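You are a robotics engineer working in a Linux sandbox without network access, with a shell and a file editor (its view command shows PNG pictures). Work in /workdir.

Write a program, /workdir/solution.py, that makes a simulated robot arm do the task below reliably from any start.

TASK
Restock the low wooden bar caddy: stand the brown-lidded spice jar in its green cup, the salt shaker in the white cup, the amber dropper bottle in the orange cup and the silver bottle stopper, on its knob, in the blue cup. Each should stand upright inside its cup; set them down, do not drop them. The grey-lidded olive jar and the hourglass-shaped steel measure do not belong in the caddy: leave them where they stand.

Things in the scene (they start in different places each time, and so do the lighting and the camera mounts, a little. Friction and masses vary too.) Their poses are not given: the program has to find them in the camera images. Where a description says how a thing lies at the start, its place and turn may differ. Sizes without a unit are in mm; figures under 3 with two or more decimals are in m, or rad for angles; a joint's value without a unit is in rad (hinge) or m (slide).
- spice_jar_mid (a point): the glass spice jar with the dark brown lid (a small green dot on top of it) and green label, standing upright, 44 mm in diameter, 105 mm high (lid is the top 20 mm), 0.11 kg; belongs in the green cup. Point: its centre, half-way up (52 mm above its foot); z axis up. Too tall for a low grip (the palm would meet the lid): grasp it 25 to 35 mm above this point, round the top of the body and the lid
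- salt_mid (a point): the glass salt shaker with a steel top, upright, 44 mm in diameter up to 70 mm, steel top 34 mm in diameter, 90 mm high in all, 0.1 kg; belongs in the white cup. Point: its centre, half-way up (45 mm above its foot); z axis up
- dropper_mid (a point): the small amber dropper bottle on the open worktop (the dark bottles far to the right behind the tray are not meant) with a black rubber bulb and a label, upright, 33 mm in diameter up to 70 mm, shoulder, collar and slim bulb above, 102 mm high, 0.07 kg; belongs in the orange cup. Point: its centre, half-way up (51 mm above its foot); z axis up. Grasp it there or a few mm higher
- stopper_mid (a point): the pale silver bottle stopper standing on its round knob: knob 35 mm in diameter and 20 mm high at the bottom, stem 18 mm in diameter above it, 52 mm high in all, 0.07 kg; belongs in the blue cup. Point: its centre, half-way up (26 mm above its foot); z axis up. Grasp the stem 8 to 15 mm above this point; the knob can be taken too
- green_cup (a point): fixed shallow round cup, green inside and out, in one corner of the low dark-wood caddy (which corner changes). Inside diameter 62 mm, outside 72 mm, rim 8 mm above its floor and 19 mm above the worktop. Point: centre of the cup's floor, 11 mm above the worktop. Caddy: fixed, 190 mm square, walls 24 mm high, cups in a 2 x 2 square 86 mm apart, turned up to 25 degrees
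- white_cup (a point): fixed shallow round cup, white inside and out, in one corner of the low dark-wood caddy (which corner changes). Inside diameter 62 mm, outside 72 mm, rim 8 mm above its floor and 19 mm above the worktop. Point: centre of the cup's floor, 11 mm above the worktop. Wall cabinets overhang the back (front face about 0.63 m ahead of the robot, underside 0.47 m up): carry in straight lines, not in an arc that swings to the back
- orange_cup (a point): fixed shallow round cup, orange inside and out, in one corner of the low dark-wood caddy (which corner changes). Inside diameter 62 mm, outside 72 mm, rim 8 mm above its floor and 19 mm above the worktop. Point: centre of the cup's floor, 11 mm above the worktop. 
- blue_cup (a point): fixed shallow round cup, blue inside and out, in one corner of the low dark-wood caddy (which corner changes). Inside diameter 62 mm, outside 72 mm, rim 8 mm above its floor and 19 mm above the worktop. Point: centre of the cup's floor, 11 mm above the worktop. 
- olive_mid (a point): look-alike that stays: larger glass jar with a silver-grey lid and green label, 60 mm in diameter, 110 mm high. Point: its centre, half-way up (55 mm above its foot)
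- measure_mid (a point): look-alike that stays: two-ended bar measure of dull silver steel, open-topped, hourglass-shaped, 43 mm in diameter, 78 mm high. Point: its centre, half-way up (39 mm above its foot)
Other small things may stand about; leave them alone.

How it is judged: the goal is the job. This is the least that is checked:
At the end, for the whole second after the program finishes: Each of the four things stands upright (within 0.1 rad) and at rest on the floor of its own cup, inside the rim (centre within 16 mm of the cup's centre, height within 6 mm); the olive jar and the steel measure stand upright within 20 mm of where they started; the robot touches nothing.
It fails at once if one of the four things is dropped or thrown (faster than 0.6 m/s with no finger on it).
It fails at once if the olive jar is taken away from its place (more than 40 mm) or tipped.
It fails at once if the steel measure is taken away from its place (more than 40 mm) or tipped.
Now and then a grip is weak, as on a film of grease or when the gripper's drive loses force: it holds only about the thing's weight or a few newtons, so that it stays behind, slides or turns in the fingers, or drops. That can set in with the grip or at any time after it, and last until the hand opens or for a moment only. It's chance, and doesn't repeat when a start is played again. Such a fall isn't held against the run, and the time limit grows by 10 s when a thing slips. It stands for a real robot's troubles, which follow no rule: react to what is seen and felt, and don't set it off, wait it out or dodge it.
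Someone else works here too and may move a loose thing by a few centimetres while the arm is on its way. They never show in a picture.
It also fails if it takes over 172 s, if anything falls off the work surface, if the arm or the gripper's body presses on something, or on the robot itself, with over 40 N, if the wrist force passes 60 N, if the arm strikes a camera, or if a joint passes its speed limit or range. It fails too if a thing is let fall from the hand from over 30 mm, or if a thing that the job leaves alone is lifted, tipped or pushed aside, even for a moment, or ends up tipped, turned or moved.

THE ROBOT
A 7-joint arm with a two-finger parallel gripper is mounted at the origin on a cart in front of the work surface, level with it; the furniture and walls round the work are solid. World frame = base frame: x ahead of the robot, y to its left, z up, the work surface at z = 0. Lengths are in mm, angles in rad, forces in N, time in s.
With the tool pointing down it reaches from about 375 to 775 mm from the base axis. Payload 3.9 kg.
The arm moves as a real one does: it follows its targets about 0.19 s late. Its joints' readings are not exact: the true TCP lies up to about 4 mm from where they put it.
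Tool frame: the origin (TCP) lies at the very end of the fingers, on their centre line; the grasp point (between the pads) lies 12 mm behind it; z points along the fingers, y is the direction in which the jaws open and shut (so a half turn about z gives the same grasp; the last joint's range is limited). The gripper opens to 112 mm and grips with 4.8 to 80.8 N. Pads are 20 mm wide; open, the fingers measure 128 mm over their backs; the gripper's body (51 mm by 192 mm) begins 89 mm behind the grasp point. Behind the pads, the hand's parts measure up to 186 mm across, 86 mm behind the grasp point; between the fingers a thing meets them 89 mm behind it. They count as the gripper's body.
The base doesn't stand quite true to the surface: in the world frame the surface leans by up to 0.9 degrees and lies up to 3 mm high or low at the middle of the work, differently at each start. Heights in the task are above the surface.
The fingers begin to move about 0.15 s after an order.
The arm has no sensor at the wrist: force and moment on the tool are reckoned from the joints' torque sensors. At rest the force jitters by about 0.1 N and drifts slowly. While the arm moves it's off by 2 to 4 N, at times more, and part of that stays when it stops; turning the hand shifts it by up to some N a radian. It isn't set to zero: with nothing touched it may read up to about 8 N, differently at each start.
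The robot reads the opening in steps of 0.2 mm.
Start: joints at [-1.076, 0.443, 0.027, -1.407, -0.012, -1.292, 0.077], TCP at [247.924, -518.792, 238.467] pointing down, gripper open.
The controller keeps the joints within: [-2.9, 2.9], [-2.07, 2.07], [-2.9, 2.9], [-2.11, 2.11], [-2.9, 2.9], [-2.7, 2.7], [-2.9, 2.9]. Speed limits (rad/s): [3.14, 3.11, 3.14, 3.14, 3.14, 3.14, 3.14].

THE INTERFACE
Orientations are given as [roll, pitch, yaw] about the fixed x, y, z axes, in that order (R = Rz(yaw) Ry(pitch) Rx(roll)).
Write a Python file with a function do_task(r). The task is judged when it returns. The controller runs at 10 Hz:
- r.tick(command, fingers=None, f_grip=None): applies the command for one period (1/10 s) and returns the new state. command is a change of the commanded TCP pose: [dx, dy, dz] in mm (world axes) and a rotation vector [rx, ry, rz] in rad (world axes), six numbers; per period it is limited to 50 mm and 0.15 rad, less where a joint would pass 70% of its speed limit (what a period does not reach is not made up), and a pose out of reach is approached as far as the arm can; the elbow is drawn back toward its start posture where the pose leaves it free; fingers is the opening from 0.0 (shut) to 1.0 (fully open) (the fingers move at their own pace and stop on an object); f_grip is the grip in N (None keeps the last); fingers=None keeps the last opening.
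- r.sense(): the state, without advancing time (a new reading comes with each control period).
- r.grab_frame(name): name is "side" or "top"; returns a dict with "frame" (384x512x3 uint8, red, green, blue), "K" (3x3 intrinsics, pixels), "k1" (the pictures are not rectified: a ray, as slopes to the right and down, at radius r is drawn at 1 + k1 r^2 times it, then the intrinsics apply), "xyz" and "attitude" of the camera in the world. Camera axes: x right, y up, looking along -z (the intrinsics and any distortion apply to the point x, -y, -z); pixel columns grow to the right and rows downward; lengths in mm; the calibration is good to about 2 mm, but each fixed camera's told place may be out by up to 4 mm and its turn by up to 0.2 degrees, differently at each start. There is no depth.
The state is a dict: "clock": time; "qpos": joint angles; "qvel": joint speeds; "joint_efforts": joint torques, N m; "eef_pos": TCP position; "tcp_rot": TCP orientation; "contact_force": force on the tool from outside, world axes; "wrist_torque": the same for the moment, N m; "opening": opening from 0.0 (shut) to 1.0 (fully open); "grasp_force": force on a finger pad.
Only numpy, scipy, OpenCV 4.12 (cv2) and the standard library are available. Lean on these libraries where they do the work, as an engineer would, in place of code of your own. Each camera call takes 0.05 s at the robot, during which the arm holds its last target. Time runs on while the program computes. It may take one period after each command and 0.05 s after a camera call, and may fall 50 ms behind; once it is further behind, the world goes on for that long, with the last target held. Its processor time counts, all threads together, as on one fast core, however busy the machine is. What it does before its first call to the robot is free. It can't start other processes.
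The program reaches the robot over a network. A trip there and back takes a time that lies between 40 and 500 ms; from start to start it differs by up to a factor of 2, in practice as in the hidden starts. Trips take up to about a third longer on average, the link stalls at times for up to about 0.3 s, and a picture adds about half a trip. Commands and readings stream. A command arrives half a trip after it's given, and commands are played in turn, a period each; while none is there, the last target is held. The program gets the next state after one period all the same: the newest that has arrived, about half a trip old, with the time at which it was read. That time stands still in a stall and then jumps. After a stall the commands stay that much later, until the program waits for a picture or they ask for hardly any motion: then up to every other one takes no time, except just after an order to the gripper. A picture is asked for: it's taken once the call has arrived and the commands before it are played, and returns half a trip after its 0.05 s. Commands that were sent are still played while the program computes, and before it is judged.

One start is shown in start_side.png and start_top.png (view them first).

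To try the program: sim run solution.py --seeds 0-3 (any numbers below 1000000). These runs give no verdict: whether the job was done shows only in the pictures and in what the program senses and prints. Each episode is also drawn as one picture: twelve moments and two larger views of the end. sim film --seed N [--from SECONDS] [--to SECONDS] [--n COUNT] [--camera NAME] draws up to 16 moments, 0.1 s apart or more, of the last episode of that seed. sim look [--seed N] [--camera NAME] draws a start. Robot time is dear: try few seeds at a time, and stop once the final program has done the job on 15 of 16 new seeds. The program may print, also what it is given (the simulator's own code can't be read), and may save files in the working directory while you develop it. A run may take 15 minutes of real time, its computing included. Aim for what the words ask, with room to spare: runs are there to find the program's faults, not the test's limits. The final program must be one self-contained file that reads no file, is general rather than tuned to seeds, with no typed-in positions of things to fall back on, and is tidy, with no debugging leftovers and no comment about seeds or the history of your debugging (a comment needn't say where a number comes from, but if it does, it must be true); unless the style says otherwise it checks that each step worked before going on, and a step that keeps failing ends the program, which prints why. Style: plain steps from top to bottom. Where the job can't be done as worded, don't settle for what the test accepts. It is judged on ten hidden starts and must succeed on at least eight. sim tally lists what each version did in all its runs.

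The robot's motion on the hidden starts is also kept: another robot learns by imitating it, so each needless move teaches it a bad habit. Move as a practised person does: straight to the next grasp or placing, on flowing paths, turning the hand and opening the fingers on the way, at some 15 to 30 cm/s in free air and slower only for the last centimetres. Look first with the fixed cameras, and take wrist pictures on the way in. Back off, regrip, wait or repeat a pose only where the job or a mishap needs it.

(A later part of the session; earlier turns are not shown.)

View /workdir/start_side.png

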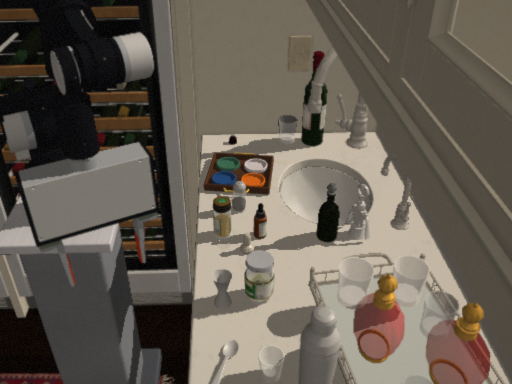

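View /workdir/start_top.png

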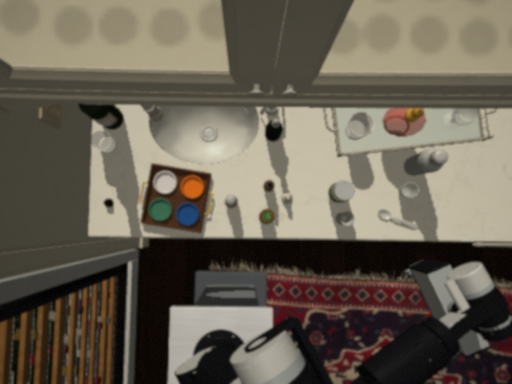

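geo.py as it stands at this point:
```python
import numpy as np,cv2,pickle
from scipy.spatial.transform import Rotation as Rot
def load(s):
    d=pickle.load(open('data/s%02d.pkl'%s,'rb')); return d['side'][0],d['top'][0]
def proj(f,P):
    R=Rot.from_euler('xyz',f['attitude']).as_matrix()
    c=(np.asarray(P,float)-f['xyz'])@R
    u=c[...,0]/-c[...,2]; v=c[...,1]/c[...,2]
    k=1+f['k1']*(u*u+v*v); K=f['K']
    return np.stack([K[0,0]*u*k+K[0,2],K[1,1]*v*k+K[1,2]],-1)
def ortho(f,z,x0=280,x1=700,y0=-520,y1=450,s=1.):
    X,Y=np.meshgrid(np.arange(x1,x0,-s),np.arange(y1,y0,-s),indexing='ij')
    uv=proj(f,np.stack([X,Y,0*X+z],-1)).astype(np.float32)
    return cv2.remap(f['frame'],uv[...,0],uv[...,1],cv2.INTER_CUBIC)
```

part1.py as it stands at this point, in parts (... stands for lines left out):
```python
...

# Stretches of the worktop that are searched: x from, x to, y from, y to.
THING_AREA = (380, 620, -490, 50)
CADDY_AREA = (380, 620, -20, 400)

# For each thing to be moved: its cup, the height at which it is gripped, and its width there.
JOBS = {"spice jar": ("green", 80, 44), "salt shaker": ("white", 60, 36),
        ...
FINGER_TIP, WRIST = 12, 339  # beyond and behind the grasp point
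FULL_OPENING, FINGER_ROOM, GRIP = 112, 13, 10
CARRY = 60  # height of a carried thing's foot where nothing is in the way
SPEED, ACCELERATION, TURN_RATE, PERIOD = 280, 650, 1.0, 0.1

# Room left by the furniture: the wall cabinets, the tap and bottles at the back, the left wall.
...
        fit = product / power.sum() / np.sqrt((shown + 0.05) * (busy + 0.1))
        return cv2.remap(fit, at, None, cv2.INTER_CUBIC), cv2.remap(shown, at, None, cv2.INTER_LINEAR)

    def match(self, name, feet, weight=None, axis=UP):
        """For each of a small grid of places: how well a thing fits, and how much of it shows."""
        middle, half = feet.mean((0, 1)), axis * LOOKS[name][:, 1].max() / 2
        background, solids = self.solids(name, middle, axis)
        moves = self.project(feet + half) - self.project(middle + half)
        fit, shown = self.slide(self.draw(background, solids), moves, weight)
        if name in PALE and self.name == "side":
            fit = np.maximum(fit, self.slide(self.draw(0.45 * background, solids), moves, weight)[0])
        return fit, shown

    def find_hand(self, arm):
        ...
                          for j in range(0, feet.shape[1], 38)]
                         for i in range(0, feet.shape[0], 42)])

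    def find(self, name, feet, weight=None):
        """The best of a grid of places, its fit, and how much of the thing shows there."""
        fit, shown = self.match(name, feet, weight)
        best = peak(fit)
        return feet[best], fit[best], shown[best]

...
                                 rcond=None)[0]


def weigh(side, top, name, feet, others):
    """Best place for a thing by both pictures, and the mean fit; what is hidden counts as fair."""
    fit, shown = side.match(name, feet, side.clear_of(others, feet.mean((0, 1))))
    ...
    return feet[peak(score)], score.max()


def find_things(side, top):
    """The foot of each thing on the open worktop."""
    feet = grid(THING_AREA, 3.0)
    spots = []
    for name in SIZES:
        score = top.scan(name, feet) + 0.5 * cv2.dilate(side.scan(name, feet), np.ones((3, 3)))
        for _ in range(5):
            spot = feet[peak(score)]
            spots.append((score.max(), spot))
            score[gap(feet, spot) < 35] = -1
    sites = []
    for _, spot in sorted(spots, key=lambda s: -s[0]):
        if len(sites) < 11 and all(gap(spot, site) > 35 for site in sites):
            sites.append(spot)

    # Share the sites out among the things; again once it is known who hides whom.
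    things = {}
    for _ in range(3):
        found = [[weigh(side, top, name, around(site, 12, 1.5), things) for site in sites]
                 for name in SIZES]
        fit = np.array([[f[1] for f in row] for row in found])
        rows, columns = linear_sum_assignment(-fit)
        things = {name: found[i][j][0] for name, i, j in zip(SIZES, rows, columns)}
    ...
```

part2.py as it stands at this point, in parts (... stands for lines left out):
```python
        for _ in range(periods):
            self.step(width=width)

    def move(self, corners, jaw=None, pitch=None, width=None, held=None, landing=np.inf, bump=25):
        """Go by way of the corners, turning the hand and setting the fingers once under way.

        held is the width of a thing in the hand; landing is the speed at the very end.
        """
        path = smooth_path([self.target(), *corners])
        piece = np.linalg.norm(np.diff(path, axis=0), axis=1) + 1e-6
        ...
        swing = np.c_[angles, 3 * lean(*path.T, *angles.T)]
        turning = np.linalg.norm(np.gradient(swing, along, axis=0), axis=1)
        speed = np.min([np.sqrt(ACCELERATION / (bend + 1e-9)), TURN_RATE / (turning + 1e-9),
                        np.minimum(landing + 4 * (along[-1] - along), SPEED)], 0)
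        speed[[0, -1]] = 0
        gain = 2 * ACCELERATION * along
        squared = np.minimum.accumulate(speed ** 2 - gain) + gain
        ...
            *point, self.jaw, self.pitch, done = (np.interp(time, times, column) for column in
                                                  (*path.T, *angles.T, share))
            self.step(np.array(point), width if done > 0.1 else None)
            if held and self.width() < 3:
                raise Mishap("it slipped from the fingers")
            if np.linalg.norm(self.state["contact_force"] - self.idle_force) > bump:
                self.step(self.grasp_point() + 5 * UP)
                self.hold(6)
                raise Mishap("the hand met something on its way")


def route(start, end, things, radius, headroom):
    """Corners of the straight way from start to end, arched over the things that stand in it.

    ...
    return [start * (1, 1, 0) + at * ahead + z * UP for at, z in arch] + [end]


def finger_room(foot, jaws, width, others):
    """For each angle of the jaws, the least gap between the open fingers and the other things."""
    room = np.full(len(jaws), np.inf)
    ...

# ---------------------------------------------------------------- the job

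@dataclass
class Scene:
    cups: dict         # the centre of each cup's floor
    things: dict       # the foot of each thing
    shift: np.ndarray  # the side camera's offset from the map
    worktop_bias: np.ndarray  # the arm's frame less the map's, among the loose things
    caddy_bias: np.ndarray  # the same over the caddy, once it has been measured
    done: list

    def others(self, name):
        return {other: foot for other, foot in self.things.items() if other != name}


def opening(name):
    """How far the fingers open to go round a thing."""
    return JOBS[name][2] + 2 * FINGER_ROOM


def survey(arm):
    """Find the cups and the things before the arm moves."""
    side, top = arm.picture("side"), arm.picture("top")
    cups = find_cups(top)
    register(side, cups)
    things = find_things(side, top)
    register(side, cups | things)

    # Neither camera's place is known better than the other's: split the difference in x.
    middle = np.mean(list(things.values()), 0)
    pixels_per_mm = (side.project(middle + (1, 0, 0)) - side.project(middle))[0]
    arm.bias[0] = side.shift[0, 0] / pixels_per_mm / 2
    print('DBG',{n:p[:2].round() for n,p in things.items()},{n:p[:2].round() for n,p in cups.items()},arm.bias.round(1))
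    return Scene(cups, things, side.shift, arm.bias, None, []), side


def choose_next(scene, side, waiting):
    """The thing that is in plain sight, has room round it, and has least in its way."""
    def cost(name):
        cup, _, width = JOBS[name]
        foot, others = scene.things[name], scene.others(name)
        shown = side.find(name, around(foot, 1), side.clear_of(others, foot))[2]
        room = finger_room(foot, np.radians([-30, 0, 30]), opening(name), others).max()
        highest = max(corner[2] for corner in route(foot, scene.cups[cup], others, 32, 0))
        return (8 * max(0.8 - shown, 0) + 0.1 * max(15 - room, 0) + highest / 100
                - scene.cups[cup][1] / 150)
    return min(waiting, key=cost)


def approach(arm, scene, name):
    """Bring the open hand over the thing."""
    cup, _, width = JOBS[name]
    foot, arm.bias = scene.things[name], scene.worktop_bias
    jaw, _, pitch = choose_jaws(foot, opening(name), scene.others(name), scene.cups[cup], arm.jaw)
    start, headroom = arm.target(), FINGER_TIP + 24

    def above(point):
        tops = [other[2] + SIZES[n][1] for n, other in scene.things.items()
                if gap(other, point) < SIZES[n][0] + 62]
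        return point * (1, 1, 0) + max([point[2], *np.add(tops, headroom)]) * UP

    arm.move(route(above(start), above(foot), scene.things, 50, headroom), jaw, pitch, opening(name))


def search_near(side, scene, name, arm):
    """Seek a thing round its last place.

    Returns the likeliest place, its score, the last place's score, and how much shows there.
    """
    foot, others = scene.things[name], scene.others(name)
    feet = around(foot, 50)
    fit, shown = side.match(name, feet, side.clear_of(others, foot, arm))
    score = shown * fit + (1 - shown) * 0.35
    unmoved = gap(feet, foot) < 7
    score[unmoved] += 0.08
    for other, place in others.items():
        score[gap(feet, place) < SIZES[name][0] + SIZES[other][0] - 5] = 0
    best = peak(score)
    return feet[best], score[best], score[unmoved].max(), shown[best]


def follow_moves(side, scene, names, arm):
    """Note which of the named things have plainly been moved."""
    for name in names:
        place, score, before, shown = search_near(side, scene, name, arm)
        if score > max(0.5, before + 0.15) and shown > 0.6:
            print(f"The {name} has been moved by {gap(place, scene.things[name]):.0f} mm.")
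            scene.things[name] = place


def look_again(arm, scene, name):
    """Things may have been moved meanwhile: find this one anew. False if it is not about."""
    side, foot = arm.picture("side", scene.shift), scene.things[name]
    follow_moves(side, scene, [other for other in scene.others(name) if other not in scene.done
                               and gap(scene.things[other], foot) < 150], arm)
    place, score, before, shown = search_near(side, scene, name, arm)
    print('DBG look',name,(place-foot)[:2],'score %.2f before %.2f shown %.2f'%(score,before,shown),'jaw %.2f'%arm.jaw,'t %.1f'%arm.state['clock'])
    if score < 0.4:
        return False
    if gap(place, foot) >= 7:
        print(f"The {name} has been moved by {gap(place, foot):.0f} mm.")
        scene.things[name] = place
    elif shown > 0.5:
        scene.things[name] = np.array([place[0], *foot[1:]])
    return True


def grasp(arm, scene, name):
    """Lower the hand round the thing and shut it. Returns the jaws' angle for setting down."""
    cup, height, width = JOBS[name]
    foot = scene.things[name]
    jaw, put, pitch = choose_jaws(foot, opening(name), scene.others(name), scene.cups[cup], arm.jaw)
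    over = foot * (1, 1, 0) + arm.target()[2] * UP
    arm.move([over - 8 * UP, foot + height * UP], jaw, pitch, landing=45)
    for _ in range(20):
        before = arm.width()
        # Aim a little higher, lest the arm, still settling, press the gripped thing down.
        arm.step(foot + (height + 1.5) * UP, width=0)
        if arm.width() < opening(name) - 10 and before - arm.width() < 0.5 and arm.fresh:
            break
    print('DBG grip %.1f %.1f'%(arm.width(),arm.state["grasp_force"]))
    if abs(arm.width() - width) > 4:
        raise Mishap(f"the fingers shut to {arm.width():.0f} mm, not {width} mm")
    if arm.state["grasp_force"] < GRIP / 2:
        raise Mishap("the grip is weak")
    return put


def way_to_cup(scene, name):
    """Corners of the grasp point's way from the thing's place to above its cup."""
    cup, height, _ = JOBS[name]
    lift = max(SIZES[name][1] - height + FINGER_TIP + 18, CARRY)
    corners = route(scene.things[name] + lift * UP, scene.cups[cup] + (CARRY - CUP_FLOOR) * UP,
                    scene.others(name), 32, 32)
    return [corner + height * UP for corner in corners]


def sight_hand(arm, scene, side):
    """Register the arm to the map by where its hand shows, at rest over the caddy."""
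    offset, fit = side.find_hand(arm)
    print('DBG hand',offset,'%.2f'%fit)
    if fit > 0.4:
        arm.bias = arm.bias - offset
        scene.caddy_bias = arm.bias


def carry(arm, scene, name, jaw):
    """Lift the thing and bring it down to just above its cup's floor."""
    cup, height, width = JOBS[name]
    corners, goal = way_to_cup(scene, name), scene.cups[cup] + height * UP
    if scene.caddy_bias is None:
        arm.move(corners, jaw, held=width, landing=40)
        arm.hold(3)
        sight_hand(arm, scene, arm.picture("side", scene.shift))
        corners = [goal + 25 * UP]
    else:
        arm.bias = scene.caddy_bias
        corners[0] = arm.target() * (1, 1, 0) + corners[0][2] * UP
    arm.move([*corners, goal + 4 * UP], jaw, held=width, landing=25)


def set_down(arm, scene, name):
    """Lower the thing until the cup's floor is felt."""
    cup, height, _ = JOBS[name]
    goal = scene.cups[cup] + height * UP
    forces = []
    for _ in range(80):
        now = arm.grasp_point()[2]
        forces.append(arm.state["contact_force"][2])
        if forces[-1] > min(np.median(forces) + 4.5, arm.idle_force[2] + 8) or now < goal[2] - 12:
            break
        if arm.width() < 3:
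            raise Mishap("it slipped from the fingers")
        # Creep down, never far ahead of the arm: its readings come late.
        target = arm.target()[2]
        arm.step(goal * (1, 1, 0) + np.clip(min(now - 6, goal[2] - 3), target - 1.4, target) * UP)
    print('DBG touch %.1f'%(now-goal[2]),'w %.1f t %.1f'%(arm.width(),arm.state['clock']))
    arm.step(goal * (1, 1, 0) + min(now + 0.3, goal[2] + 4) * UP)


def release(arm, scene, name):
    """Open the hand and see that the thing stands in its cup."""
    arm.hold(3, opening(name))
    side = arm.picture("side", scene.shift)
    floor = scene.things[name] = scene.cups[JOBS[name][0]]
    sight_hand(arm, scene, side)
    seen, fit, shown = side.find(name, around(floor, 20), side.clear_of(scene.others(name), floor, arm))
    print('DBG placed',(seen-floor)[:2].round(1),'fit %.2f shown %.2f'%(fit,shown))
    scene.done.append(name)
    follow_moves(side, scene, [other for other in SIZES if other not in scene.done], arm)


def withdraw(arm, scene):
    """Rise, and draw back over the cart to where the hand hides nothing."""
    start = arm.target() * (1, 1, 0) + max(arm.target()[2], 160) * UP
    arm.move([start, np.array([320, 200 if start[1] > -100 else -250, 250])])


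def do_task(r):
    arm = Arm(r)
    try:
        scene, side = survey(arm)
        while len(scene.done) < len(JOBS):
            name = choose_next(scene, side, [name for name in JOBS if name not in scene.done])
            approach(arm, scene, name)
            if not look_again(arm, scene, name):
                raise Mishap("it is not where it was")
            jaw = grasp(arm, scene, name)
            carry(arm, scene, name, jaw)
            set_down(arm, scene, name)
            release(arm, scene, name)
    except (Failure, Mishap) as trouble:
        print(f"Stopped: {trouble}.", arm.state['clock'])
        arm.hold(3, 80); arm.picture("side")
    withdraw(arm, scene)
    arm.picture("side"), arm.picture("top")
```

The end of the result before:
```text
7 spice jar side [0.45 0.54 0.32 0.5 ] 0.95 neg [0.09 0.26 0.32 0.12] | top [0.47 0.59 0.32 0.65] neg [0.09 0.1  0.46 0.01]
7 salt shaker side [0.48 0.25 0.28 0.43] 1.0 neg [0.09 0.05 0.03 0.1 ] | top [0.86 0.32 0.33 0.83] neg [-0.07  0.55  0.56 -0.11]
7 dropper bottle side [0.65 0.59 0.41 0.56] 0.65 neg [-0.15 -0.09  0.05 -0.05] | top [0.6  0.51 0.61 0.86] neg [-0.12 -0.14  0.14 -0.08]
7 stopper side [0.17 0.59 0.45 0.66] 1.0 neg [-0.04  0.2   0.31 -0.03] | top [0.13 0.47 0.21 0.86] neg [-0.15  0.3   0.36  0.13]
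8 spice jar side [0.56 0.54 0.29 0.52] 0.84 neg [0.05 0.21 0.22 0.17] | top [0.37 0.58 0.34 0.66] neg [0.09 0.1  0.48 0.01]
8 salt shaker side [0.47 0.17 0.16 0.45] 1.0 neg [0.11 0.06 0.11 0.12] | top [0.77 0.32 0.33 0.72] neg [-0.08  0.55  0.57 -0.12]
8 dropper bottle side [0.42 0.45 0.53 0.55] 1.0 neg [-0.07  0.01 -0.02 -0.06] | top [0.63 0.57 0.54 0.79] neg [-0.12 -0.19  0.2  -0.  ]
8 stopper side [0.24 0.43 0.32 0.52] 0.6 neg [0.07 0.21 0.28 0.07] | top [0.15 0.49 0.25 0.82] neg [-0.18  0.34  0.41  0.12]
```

```bash
cd /workdir; python - <<'E'
s=open('part1.py').read()
s=s.replace('''    def match(self, name, feet, weight=None, axis=UP):''','''    def match(self, name, feet, weight=None, axis=UP, cup=None):''')
s=s.replace('''        moves = self.project(feet + half) - self.project(middle + half)
        fit, shown = self.slide(self.draw(background, solids), moves, weight)
''','''        moves = self.project(feet + half) - self.project(middle + half)
        if cup is not None:
            return self.slide(self.draw(CUP_COLOURS[cup], solids), moves, weight)
        fit, shown = self.slide(self.draw(background, solids), moves, weight)
''')
s=s.replace('def find(self, name, feet, weight=None):','def find(self, name, feet, weight=None, cup=None):').replace('fit, shown = self.match(name, feet, weight)\n        best','fit, shown = self.match(name, feet, weight, cup=cup)\n        best')
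a=s.index('def weigh(');b=s.index('def find_things')
s=s[:a]+'''def weigh(side, top, name, feet, weight):
    """Best place for a thing by both pictures, and the mean fit; what is hidden counts as fair."""
    fit, shown = side.match(name, feet, weight)
    side_fit = shown * fit + (1 - shown) * 0.55
    score = (top.match(name, feet)[0] + cv2.dilate(side_fit, np.ones((5, 3)))) / 2
    return feet[peak(score)], score.max()


def best_spots(score, feet, count):
    """The highest separate peaks of a score, with their places."""
    score, spots = score.copy(), []
    for _ in range(count):
        spots.append((score.max(), feet[peak(score)]))
        score[gap(feet, spots[-1][1]) < 35] = -1
    return spots


'''+s[b:]
s=s.replace('''        for _ in range(5):
            spot = feet[peak(score)]
            spots.append((score.max(), spot))
            score[gap(feet, spot) < 35] = -1
''','''        spots += best_spots(score, feet, 5)
''').replace('''    for _ in range(3):
        found = [[weigh(side, top, name, around(site, 12, 1.5), things) for site in sites]
                 for name in SIZES]
''','''    for _ in range(2):
        weights = [side.clear_of(things, site) for site in sites]
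        found = [[weigh(side, top, name, around(site, 12, 1.5), weight)
                  for site, weight in zip(sites, weights)] for name in SIZES]
''').replace('# Share the sites out among the things; again once it is known who hides whom.','# Share the sites out among the things, and again once it is known which hides which.')
s=s.replace('SPEED, ACCELERATION, TURN_RATE, PERIOD = 280, 650, 1.0, 0.1','SPEED, CARRY_SPEED, ACCELERATION, TURN_RATE, PERIOD = 280, 230, 650, 1.0, 0.1\nTRIES = 5')
s=s.replace('CADDY_AREA = (380, 620, -20, 400)','CADDY_AREA = (380, 620, -20, 400)\nWHOLE_AREA = (380, 620, -510, 390)')
open('part1.py','w').write(s)

s=open('part2.py').read()
s=s.replace('''    def move(self, corners, jaw=None, pitch=None, width=None, held=None, landing=np.inf, bump=25):
        """Go by way of the corners, turning the hand and setting the fingers once under way.

        held is the width of a thing in the hand; landing is the speed at the very end.
''','''    def move(self, corners, jaw=None, pitch=None, width=None, loaded=False, landing=np.inf):
        """Go by way of the corners, turning the hand and setting the fingers once under way.

        loaded says that a thing is in the hand; landing is the speed at the very end.
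''').replace('''np.minimum(landing + 4 * (along[-1] - along), SPEED)], 0)
''','''landing + 4 * (along[-1] - along)], 0)
        speed = speed.clip(0, CARRY_SPEED if loaded else SPEED)
''').replace('''            if held and self.width() < 3:
                raise Mishap("it slipped from the fingers")
            if np.linalg.norm(self.state["contact_force"] - self.idle_force) > bump:
                self.step(self.grasp_point() + 5 * UP)
                self.hold(6)
''','''            if loaded and self.width() < 5:
                raise Mishap("it slipped from the fingers")
            if np.linalg.norm(self.state["contact_force"] - self.idle_force) > (38 if loaded else 30):
                self.back_off()
''').replace('''    def move(self''','''    def back_off(self):
        """Take the target back to a little above where the hand was stopped."""
        point = self.grasp_point() + 5 * UP
        for _ in range(6):
            away = point - self.target()
            self.step(point - away * max(1 - 25 / (np.linalg.norm(away) + 1e-6), 0))

    def move(self''')
a=s.index('def route(');b=s.index('def finger_room')
s=s[:a]+'''def in_the_way(track, name, foot, radius):
    """Which points of a level track (the last axis but one) pass too near a standing thing."""
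    distance = gap(track, foot)
    at_ends = np.minimum(distance[..., :1], distance[..., -1:])
    return distance < np.minimum(SIZES[name][0] + radius, at_ends - 2)


def arch(track, things, radius, headroom):
    """A track raised, like a taut string, to clear the things in its way by the headroom."""
    along = np.r_[0, np.cumsum(gap(track[1:], track[:-1]))]
    height = track[:, 2].copy()
    for name, foot in things.items():
        top = foot[2] + SIZES[name][1] + headroom
        height = np.where(in_the_way(track, name, foot, radius), np.maximum(height, top), height)
    hull = []
    for at, z in zip(along, height):
        while len(hull) > 1 and ((hull[-1][0] - hull[-2][0]) * (z - hull[-2][1])
                                 >= (hull[-1][1] - hull[-2][1]) * (at - hull[-2][0])):
            hull.pop()
        hull.append((at, z))
    return np.c_[track[:, :2], np.interp(along, *np.transpose(hull))]


def carry_track(start, end, things):
    """The shortest low way for a carried thing: straight, or with one bend to pass others by.

    Returns the track and its length, with a charge for each thing that must still be climbed.
    """
    bends = grid((400, 575, min(start[1], end[1]), max(start[1], end[1])), 12.5,
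                 (start[2] + end[2]) / 2).reshape(-1, 3)
    bends = np.vstack([(start + end) / 2, bends])
    tracks = np.concatenate([np.linspace(start, bends, 50, endpoint=False, axis=1),
                             np.linspace(bends, end, 50, axis=1)], axis=1)
    cost = gap(bends, start) + gap(bends, end) + 5 * (np.arange(len(bends)) > 0)
    for name, foot in things.items():
        cost += SIZES[name][1] * in_the_way(tracks, name, foot, CARRY_RADIUS).any(1)
    return tracks[cost.argmin()], cost.min()


'''+s[b:]
s=s[:s.index('@dataclass')]+'''@dataclass
class Scene:
    cups: dict                # the centre of each cup's floor
    things: dict              # the foot of each thing
    shift: np.ndarray         # the side camera's offset from the map
    first_view: View          # the side picture of the start
    bias: np.ndarray          # the arm's frame less the map's, at y = 0, by the cameras alone
    slope: float              # how the worktop rises with y
    caddy_bias: np.ndarray = None  # the arm's frame less the map's at the caddy, once measured
    placed: tuple = ()

    def others(self, name):
        return {other: foot for other, foot in self.things.items() if other != name}

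    def loose(self):
        return [name for name in self.things if name not in self.placed]

    def bias_at(self, foot):
        """The arm's frame less the map's at a place on the worktop."""
        if self.caddy_bias is None:
            return self.bias + self.slope * foot[1] * UP
        beyond = foot[1] - np.mean([cup[1] for cup in self.cups.values()])
        return np.array([(self.bias[0] + self.caddy_bias[0]) / 2, 0,
                         self.caddy_bias[2] + self.slope * beyond])


def opening(name):
    """How far the fingers open to go round a thing."""
    return JOBS[name][2] + 2 * FINGER_ROOM


def survey(arm):
    """Find the cups and the things before the arm moves."""
    side, top = arm.picture("side"), arm.picture("top")
    cups = find_cups(top)
    register(side, cups)
    things = find_things(side, top)
    register(side, cups | things)

    # Where the cameras disagree neither is known to be right: split the difference.
    middle = np.mean(list((cups | things).values()), 0)
    per_mm = (side.project(middle + (1, 0, 1)) - side.project(middle))
    x, z = side.shift[0] / per_mm / 2
    print('DBG',{n:p[:2].round() for n,p in things.items()},{n:p[:2].round() for n,p in cups.items()},'%.1f %.1f %.4f'%(x,z,side.shift[1, 1] / per_mm[1]))
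    return Scene(cups, things, side.shift, side, np.array([x, 0, z]), side.shift[1, 1] / per_mm[1])


def choose_next(scene):
    """The thing that is in plain sight, has room round it, and has least in its way."""
    def cost(name):
        foot, cup, others = scene.things[name], scene.cups[JOBS[name][0]], scene.others(name)
        side = scene.first_view
        shown = side.find(name, around(foot, 1), side.clear_of(others, foot))[2]
        room = finger_room(foot, np.radians([-30, 0, 30]), opening(name), others).max()
        detour = carry_track(foot, cup, others)[1] - gap(foot, cup)
        return 8 * max(0.7 - shown, 0) + 0.1 * max(15 - room, 0) + (detour - cup[1]) / 100
    return min((name for name in JOBS if name not in scene.placed), key=cost)


def above(scene, point):
    """The point, raised until the fingers clear whatever stands there."""
    tops = [foot[2] + SIZES[name][1] + HEADROOM for name, foot in scene.things.items()
            if gap(foot, point) < SIZES[name][0] + 62]
    return point * (1, 1, 0) + max([point[2], *tops]) * UP


def approach(arm, scene, name):
    """Bring the open hand over the thing."""
    foot = scene.things[name]
    jaw, _, pitch = choose_jaws(foot, opening(name), scene.others(name),
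                                scene.cups[JOBS[name][0]], arm.jaw)
    arm.bias = scene.bias_at(foot)
    track = np.linspace(above(scene, arm.target()), above(scene, foot), 100)
    arm.move(arch(track, scene.things, 68, HEADROOM), jaw, pitch, opening(name))


def search_near(side, scene, name, arm):
    """Seek a thing round its last place.

    Returns the likeliest place, its score, the last place's score, and how much shows there.
    """
    foot, others = scene.things[name], scene.others(name)
    feet = around(foot, 50)
    fit, shown = side.match(name, feet, side.clear_of(others, foot, arm))
    score = shown * fit + (1 - shown) * 0.35
    unmoved = gap(feet, foot) < 7
    score[unmoved] += 0.08
    for other, place in others.items():
        score[gap(feet, place) < SIZES[name][0] + SIZES[other][0] - 5] = 0
    best = peak(score)
    return feet[best], score[best], score[unmoved].max(), shown[best]


def follow_moves(side, scene, names, arm):
    """Note which of the named things have plainly been moved."""
    for name in names:
        place, score, before, shown = search_near(side, scene, name, arm)
        if score > max(0.5, before + 0.15) and shown > 0.6:
            print(f"The {name} has been moved by {gap(place, scene.things[name]):.0f} mm.")
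            scene.things[name] = place


def look_again(arm, scene, name):
    """Things may have been moved meanwhile: find this one anew. False if it is not about."""
    side, foot = arm.picture("side", scene.shift), scene.things[name]
    follow_moves(side, scene, [other for other in scene.loose() if other != name
                               and gap(scene.things[other], foot) < 150], arm)
    place, score, before, shown = search_near(side, scene, name, arm)
    print('DBG look',name,(place-foot)[:2],'score %.2f before %.2f shown %.2f'%(score,before,shown),'jaw %.2f'%arm.jaw,'t %.1f'%arm.state['clock'])
    if score < 0.4:
        return False
    if gap(place, foot) >= 7:
        print(f"The {name} has been moved by {gap(place, foot):.0f} mm.")
        scene.things[name] = place
    elif shown > 0.5:
        scene.things[name] = np.array([place[0], *foot[1:]])
    return True


def grasp(arm, scene, name):
    """Lower the hand round the thing and shut it. Returns the jaws' angle for setting down."""
    cup, height, width = JOBS[name]
    foot = scene.things[name]
    jaw, put, pitch = choose_jaws(foot, opening(name), scene.others(name), scene.cups[cup], arm.jaw)
    over = foot * (1, 1, 0) + arm.target()[2] * UP
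    arm.move([over - 8 * UP, foot + (height - 1.5) * UP], jaw, pitch, landing=45)
    for _ in range(20):
        before = arm.width()
        # Aim a little higher, lest the arm, still settling, press the gripped thing down.
        arm.step(foot + height * UP, width=0)
        if arm.width() < opening(name) - 10 and before - arm.width() < 0.5 and arm.fresh:
            break
    print('DBG grip %.1f %.1f'%(arm.width(),arm.state["grasp_force"]))
    if abs(arm.width() - width) > 4:
        raise Mishap(f"the fingers shut to {arm.width():.0f} mm, not {width} mm")
    if arm.state["grasp_force"] < 0.6 * GRIP:
        raise Mishap("the grip is weak")
    return put


def sight_hand(arm, scene, side):
    """Register the arm to the map by where its hand shows, at rest over the caddy."""
    offset, fit = side.find_hand(arm)
    print('DBG hand',offset,'%.2f'%fit)
    if fit > 0.4:
        arm.bias = scene.caddy_bias = arm.bias - offset


def carry(arm, scene, name, jaw):
    """Lift the thing and bring it down to just above its cup's floor."""
    cup, height, _ = JOBS[name]
    others, goal = scene.others(name), scene.cups[cup] + height * UP
    arm.bias = scene.bias_at(goal) if scene.caddy_bias is None else scene.caddy_bias
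    # Straight up until the finger tips are past the top of a thing that stays behind.
    lift = max(SIZES[name][1] - height + FINGER_TIP + 18, CARRY)
    track, _ = carry_track(arm.target() + lift * UP, goal + (CARRY - CUP_FLOOR) * UP, others)
    corners = arch(track, others, CARRY_RADIUS, height + 32)
    if scene.caddy_bias is None:
        arm.move(corners, jaw, loaded=True, landing=40)
        arm.hold(3)
        sight_hand(arm, scene, arm.picture("side", scene.shift))
        corners = [goal + 25 * UP]
    arm.move([*corners, goal + 5 * UP], jaw, loaded=True, landing=25)


def set_down(arm, scene, name):
    """Lower the thing until the cup's floor is felt, and let go."""
    cup, height, _ = JOBS[name]
    goal = scene.cups[cup] + height * UP
    forces = []
    for _ in range(80):
        now, target = arm.grasp_point()[2], arm.target()[2]
        forces.append(arm.state["contact_force"][2])
        if forces[-1] > min(np.median(forces) + 4.5, arm.idle_force[2] + 10) or now < goal[2] - 12:
            break
        if arm.width() < 5:
            raise Mishap("it slipped from the fingers")
        # Creep down, never far ahead of the arm: its readings come late.
        arm.step(goal * (1, 1, 0) + np.clip(min(now - 6, goal[2] - 3), target - 1.4, target) * UP)
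    print('DBG touch %.1f'%(now-goal[2]),'w %.1f t %.1f'%(arm.width(),arm.state['clock']))
    arm.step(goal * (1, 1, 0) + min(now + 0.3, target + 4) * UP, opening(name))
    arm.hold(2)
    scene.things[name] = scene.cups[cup]


def stands_in_cup(view, scene, name, arm=None):
    """Whether a picture shows the thing upright in its cup; None if too little of it shows."""
    cup = JOBS[name][0]
    floor = scene.cups[cup]
    weight = view.clear_of(scene.others(name), floor, arm)
    seen, fit, shown = view.find(name, around(floor, 14), weight, cup)
    print('DBG placed',view.name,name,(seen-floor)[:2].round(1),'fit %.2f shown %.2f'%(fit,shown))
    return None if shown < 0.5 else fit > (0.25 if view.name == "side" else 0.4)


def check_placed(arm, scene, name):
    """See that the thing stands in its cup, and whether the others are still where they were."""
    side = arm.picture("side", scene.shift)
    if stands_in_cup(side, scene, name, arm) is False:
        raise Mishap("it does not stand in its cup")
    sight_hand(arm, scene, side)
    follow_moves(side, scene, [other for other in scene.loose() if other != name], arm)


def withdraw(arm):
    """Rise, and draw back over the cart to where the hand hides nothing."""
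    start = arm.target() * (1, 1, 0) + max(arm.target()[2], 160) * UP
    arm.move([start, np.array([320, 200 if start[1] > -100 else -250, 250])])


def seek(arm, scene, name):
    """Find a lost thing anywhere on the worktop. True if it already stands in its cup."""
    withdraw(arm)
    side, top = arm.picture("side", scene.shift), arm.picture("top")
    if stands_in_cup(top, scene, name):
        scene.things[name] = scene.cups[JOBS[name][0]]
        return True
    others, feet = scene.others(name), grid(WHOLE_AREA, 3.0)
    score = top.scan(name, feet) + cv2.dilate(side.scan(name, feet), np.ones((3, 3)))
    for other, foot in others.items():
        score[gap(feet, foot) < SIZES[other][0] + SIZES[name][0] - 5] = -1
    place, fit = max((weigh(side, top, name, around(spot, 9), side.clear_of(others, spot))
                      for _, spot in best_spots(score, feet, 4)), key=lambda found: found[1])
    print('DBG seek',place,fit)
    if fit < 0.55:
        raise Failure(f"the {name} is not to be seen standing anywhere")
    scene.things[name] = place
    return False


def let_go(arm, scene, name):
    """After a mishap: open the hand and lift it clear."""
    if 5 < arm.width() < opening(name) - 10 and arm.grasp_point()[2] > JOBS[name][1] + 25:
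        raise Failure(f"the way is blocked, and the {name} is still in the hand")
    if arm.width() < opening(name) - 10 and arm.target()[2] < above(scene, arm.target())[2] - 20:
        arm.hold(3, opening(name))


def restock(arm, scene, name):
    """Put one thing in its cup, trying again after a mishap."""
    for _ in range(TRIES):
        try:
            approach(arm, scene, name)
            if not look_again(arm, scene, name):
                print(f"The {name} is not where it was.")
                if seek(arm, scene, name):
                    return
                continue
            jaw = grasp(arm, scene, name)
            carry(arm, scene, name, jaw)
            set_down(arm, scene, name)
            check_placed(arm, scene, name)
            return
        except Mishap as mishap:
            print(f"Trouble with the {name}: {mishap}.", arm.state['clock'], arm.grasp_point().round())
            let_go(arm, scene, name)
            at_caddy = gap(scene.things[name], scene.cups[JOBS[name][0]]) < 1
            if (at_caddy or gap(arm.target(), scene.things[name]) > 220) and seek(arm, scene, name):
                return
    raise Failure(f"the {name} is not in its cup after {TRIES} tries")


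def do_task(r):
    arm = Arm(r)
    try:
        scene = survey(arm)
        for _ in range(3):
            while len(scene.placed) < len(JOBS):
                name = choose_next(scene)
                restock(arm, scene, name)
                scene.placed += (name,)
            withdraw(arm)
            top = arm.picture("top")
            scene.placed = tuple(name for name in JOBS if stands_in_cup(top, scene, name))
            if len(scene.placed) == len(JOBS):
                print("All four things stand in their cups.")
                return
            scene.placed += tuple(name for name in JOBS
                                  if name not in scene.placed and seek(arm, scene, name))
        raise Failure("the things do not stay in their cups")
    except (Failure, Mishap) as trouble:
        print(f"Stopped: {trouble}.")
'''
open('part2.py','w').write(s)
s=open('part1.py').read()
s=s.replace('SPEED, CARRY_SPEED','CARRY_RADIUS = 50  # room kept round a carried thing\'s axis\nHEADROOM = FINGER_TIP + 24  # of the empty hand\'s grasp point over the things\nSPEED, CARRY_SPEED',1)
open('part1.py','w').write(s)
E
cat > mock.py <<'E'
# ideal arm on still pictures: checks the planning code and draws the paths
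import pickle,sys,time,io,contextlib
exec(open('try.py').read())
from geo import load
class M:
    def __init__(s,sd):
        s.f=dict(zip(('side','top'),load(sd))); s.p=np.array([247.9,-518.8,238.5]); s.R=Rotation.from_euler('xyz',[np.pi,0,-1.125]); s.t=0; s.o=1; s.tr=[]; s.w=0; s.mx=np.zeros(2)
    def sense(s): return dict(clock=s.t,eef_pos=s.p.copy(),tcp_rot=s.R.as_euler('xyz'),contact_force=np.zeros(3),opening=max(s.o,s.w/112),grasp_force=10)
    def grab_frame(s,n): return s.f[n]
    def tick(s,c,fingers=None,f_grip=None):
        s.mx=np.maximum(s.mx,[np.linalg.norm(c[:3]),np.linalg.norm(c[3:])]); s.p+=c[:3]; s.R=Rotation.from_rotvec(c[3:])*s.R; s.t+=.1
        if fingers is not None: s.o=fingers
        s.tr.append([*s.p,s.o==0]); return s.sense()
import multiprocessing
def one(sd):
    m=M(sd); arm=Arm(m); out=''
    with contextlib.redirect_stdout(io.StringIO()):
        t=time.process_time(); scene=survey(arm); out+='%d survey %.2f'%(sd,time.process_time()-t); th0=dict(scene.things)
        while len(scene.placed)<4:
            t=time.process_time(); n=choose_next(scene); t=time.process_time()-t; m.w=JOBS[n][2]; approach(arm,scene,n); look_again(arm,scene,n); j=grasp(arm,scene,n); j0=arm.jaw; k=len(m.tr); carry(arm,scene,n,j); set_down(arm,scene,n); scene.placed+=(n,)
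            out+=' | %s %.2f %.2f>%.2f p%.2f h%d'%(n[:3],t,j0,j,arm.pitch,max(q[2] for q in m.tr[k:])+12-JOBS[n][1])
    im=np.full((300,950,3),255,np.uint8); P=lambda p:(int(400-p[1]),int(640-p[0]))
    for n,p in th0.items(): cv2.circle(im,P(p),int(SIZES[n][0]),(0,0,0) if n in JOBS else (0,150,0),2)
    for p in scene.cups.values(): cv2.circle(im,P(p),31,(150,150,150))
    for a,b in zip(m.tr,m.tr[1:]): cv2.line(im,P(a),P(b),(0,0,255) if b[3] else (255,180,120),2)
    return out+' T %.0f '%m.t+str(m.mx.round(2)),cv2.resize(im,None,fx=.66,fy=.66,interpolation=cv2.INTER_AREA)
R=multiprocessing.Pool(4).map(one,range(24)); print('\n'.join(r[0] for r in R))
cv2.imwrite('a.png',np.vstack([np.hstack([r[1] for r in R[i:i+3]]) for i in range(0,24,3)]))
E
cat part1.py part2.py > try.py; OMP_NUM_THREADS=1 python mock.py
```

View /workdir/a.png

```text
0 survey 1.50 | sal 0.06 0.00>0.00 p0.00 h62 | dro 0.05 -0.52>-0.42 p0.00 h77 | spi 0.03 0.00>0.00 p0.00 h61 | sto 0.02 0.00>0.00 p0.00 h147 T 36 [27.95  0.07]
1 survey 1.72 | spi 0.06 0.00>0.00 p0.02 h120 | sal 0.04 0.00>0.00 p0.00 h58 | dro 0.02 0.00>0.00 p0.00 h72 | sto 0.01 0.00>0.00 p0.00 h57 T 34 [27.98  0.07]
2 survey 2.11 | dro 0.06 0.00>0.00 p0.00 h76 | spi 0.05 0.00>0.00 p0.00 h62 | sto 0.04 0.00>0.00 p0.00 h150 | sal 0.02 0.00>0.00 p0.00 h147 T 38 [27.71  0.05]
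3 survey 1.70 | sto 0.06 0.94>0.94 p0.00 h58 | sal 0.04 0.00>0.00 p0.00 h58 | dro 0.03 0.00>0.00 p0.00 h73 | spi 0.02 0.00>0.00 p0.00 h58 T 36 [27.93  0.1 ]
4 survey 1.57 | spi 0.07 0.00>0.00 p0.00 h142 | sal 0.05 0.00>0.00 p0.00 h110 | dro 0.03 0.00>0.00 p0.00 h142 | sto 0.02 0.00>0.00 p0.00 h110 T 39 [27.76  0.07]
5 survey 1.53 | sto 0.06 0.21>0.21 p0.01 h64 | dro 0.05 0.00>0.00 p0.00 h75 | sal 0.03 0.00>0.00 p0.00 h63 | spi 0.02 0.00>0.00 p0.00 h113 T 37 [28.    0.03]
6 survey 1.66 | sal 0.05 0.00>0.00 p0.00 h62 | spi 0.04 0.00>0.00 p0.00 h86 | dro 0.03 0.00>0.00 p0.00 h80 | sto 0.01 0.00>0.00 p0.00 h135 T 34 [27.49  0.05]
7 survey 1.44 | spi 0.06 0.00>0.00 p0.00 h87 | sto 0.04 0.00>0.00 p0.00 h62 | dro 0.03 -0.79>-0.42 p0.00 h74 | sal 0.01 -1.05>-0.42 p0.00 h62 T 37 [27.99  0.1 ]
8 survey 1.53 | spi 0.06 0.00>0.00 p0.00 h57 | dro 0.05 0.00>0.00 p0.00 h107 | sal 0.03 0.00>0.00 p0.00 h139 | sto 0.02 0.00>0.00 p0.01 h139 T 38 [27.8   0.06]
9 survey 1.62 | sto 0.05 0.00>0.00 p0.00 h59 | spi 0.04 -0.94>-0.42 p0.00 h60 | sal 0.03 0.00>0.00 p0.00 h60 | dro 0.01 0.00>0.00 p0.00 h77 T 35 [27.9  0.1]
10 survey 1.72 | sal 0.05 0.00>0.00 p0.00 h86 | sto 0.03 0.00>0.00 p0.00 h62 | dro 0.02 0.00>0.00 p0.00 h78 | spi 0.01 0.00>0.00 p0.00 h62 T 31 [27.28  0.06]
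11 survey 1.84 | sal 0.05 0.00>0.00 p0.00 h60 | spi 0.04 0.00>0.00 p0.00 h60 | dro 0.03 0.00>0.00 p0.00 h77 | sto 0.02 0.00>0.00 p0.00 h109 T 36 [27.85  0.05]
12 survey 1.72 | spi 0.06 0.00>0.00 p0.00 h107 | dro 0.04 0.00>0.00 p0.00 h74 | sal 0.03 0.00>0.00 p0.00 h60 | sto 0.02 0.00>0.00 p0.00 h60 T 35 [27.5   0.09]
13 survey 1.60 | sto 0.06 0.00>0.00 p0.00 h61 | sal 0.05 0.00>0.00 p0.00 h61 | dro 0.03 0.00>0.00 p0.00 h96 | spi 0.01 0.00>0.00 p0.00 h143 T 36 [27.92  0.06]
14 survey 1.73 | sal 0.05 0.00>0.00 p0.00 h56 | spi 0.04 0.42>0.42 p0.00 h56 | sto 0.03 0.94>0.94 p0.00 h56 | dro 0.02 0.00>0.00 p0.00 h144 T 34 [27.6  0.1]
15 survey 1.48 | dro 0.06 0.00>0.00 p0.03 h74 | sal 0.05 0.00>0.00 p0.00 h84 | sto 0.03 0.00>0.00 p0.00 h60 | spi 0.01 0.00>0.00 p0.00 h59 T 38 [27.93  0.05]
16 survey 1.56 | spi 0.06 0.00>0.00 p0.00 h60 | dro 0.05 0.00>0.00 p0.00 h78 | sto 0.03 0.00>0.00 p0.00 h62 | sal 0.02 0.00>0.00 p0.00 h62 T 36 [27.85  0.05]
17 survey 1.62 | sal 0.06 0.00>0.00 p0.00 h110 | spi 0.04 0.00>0.00 p0.00 h59 | dro 0.03 -0.79>-0.42 p0.00 h71 | sto 0.01 0.00>0.00 p0.00 h59 T 36 [27.76  0.1 ]
18 survey 1.70 | spi 0.05 0.05>0.05 p0.00 h63 | sto 0.04 1.10>1.10 p0.00 h62 | dro 0.03 0.00>0.00 p0.00 h145 | sal 0.02 0.00>0.00 p0.00 h144 T 35 [27.93  0.1 ]
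19 survey 1.67 | spi 0.06 0.00>0.00 p0.00 h60 | sal 0.05 0.00>0.00 p0.00 h85 | sto 0.03 0.00>0.00 p0.00 h59 | dro 0.01 0.00>0.00 p0.00 h72 T 37 [27.88  0.06]
20 survey 1.92 | dro 0.07 0.00>0.00 p0.07 h76 | sto 0.05 0.00>0.00 p0.08 h60 | spi 0.04 0.52>0.52 p0.00 h62 | sal 0.02 0.00>0.00 p0.00 h61 T 39 [27.96  0.1 ]
21 survey 1.58 | sto 0.06 0.00>0.00 p0.00 h56 | spi 0.05 -1.05>-0.42 p0.00 h57 | sal 0.03 -0.73>-0.42 p0.00 h106 | dro 0.01 0.00>0.00 p0.00 h138 T 39 [27.72  0.1 ]
22 survey 1.57 | dro 0.05 0.00>0.00 p0.00 h84 | sal 0.04 0.00>0.00 p0.00 h84 | sto 0.02 0.00>0.00 p0.00 h60 | spi 0.01 0.00>0.00 p0.00 h60 T 33 [27.22  0.07]
23 survey 1.89 | spi 0.06 0.00>0.00 p0.01 h121 | dro 0.04 0.00>0.00 p0.00 h141 | sal 0.03 0.00>0.00 p0.00 h62 | sto 0.01 0.00>0.00 p0.00 h62 T 36 [27.84  0.08]
```

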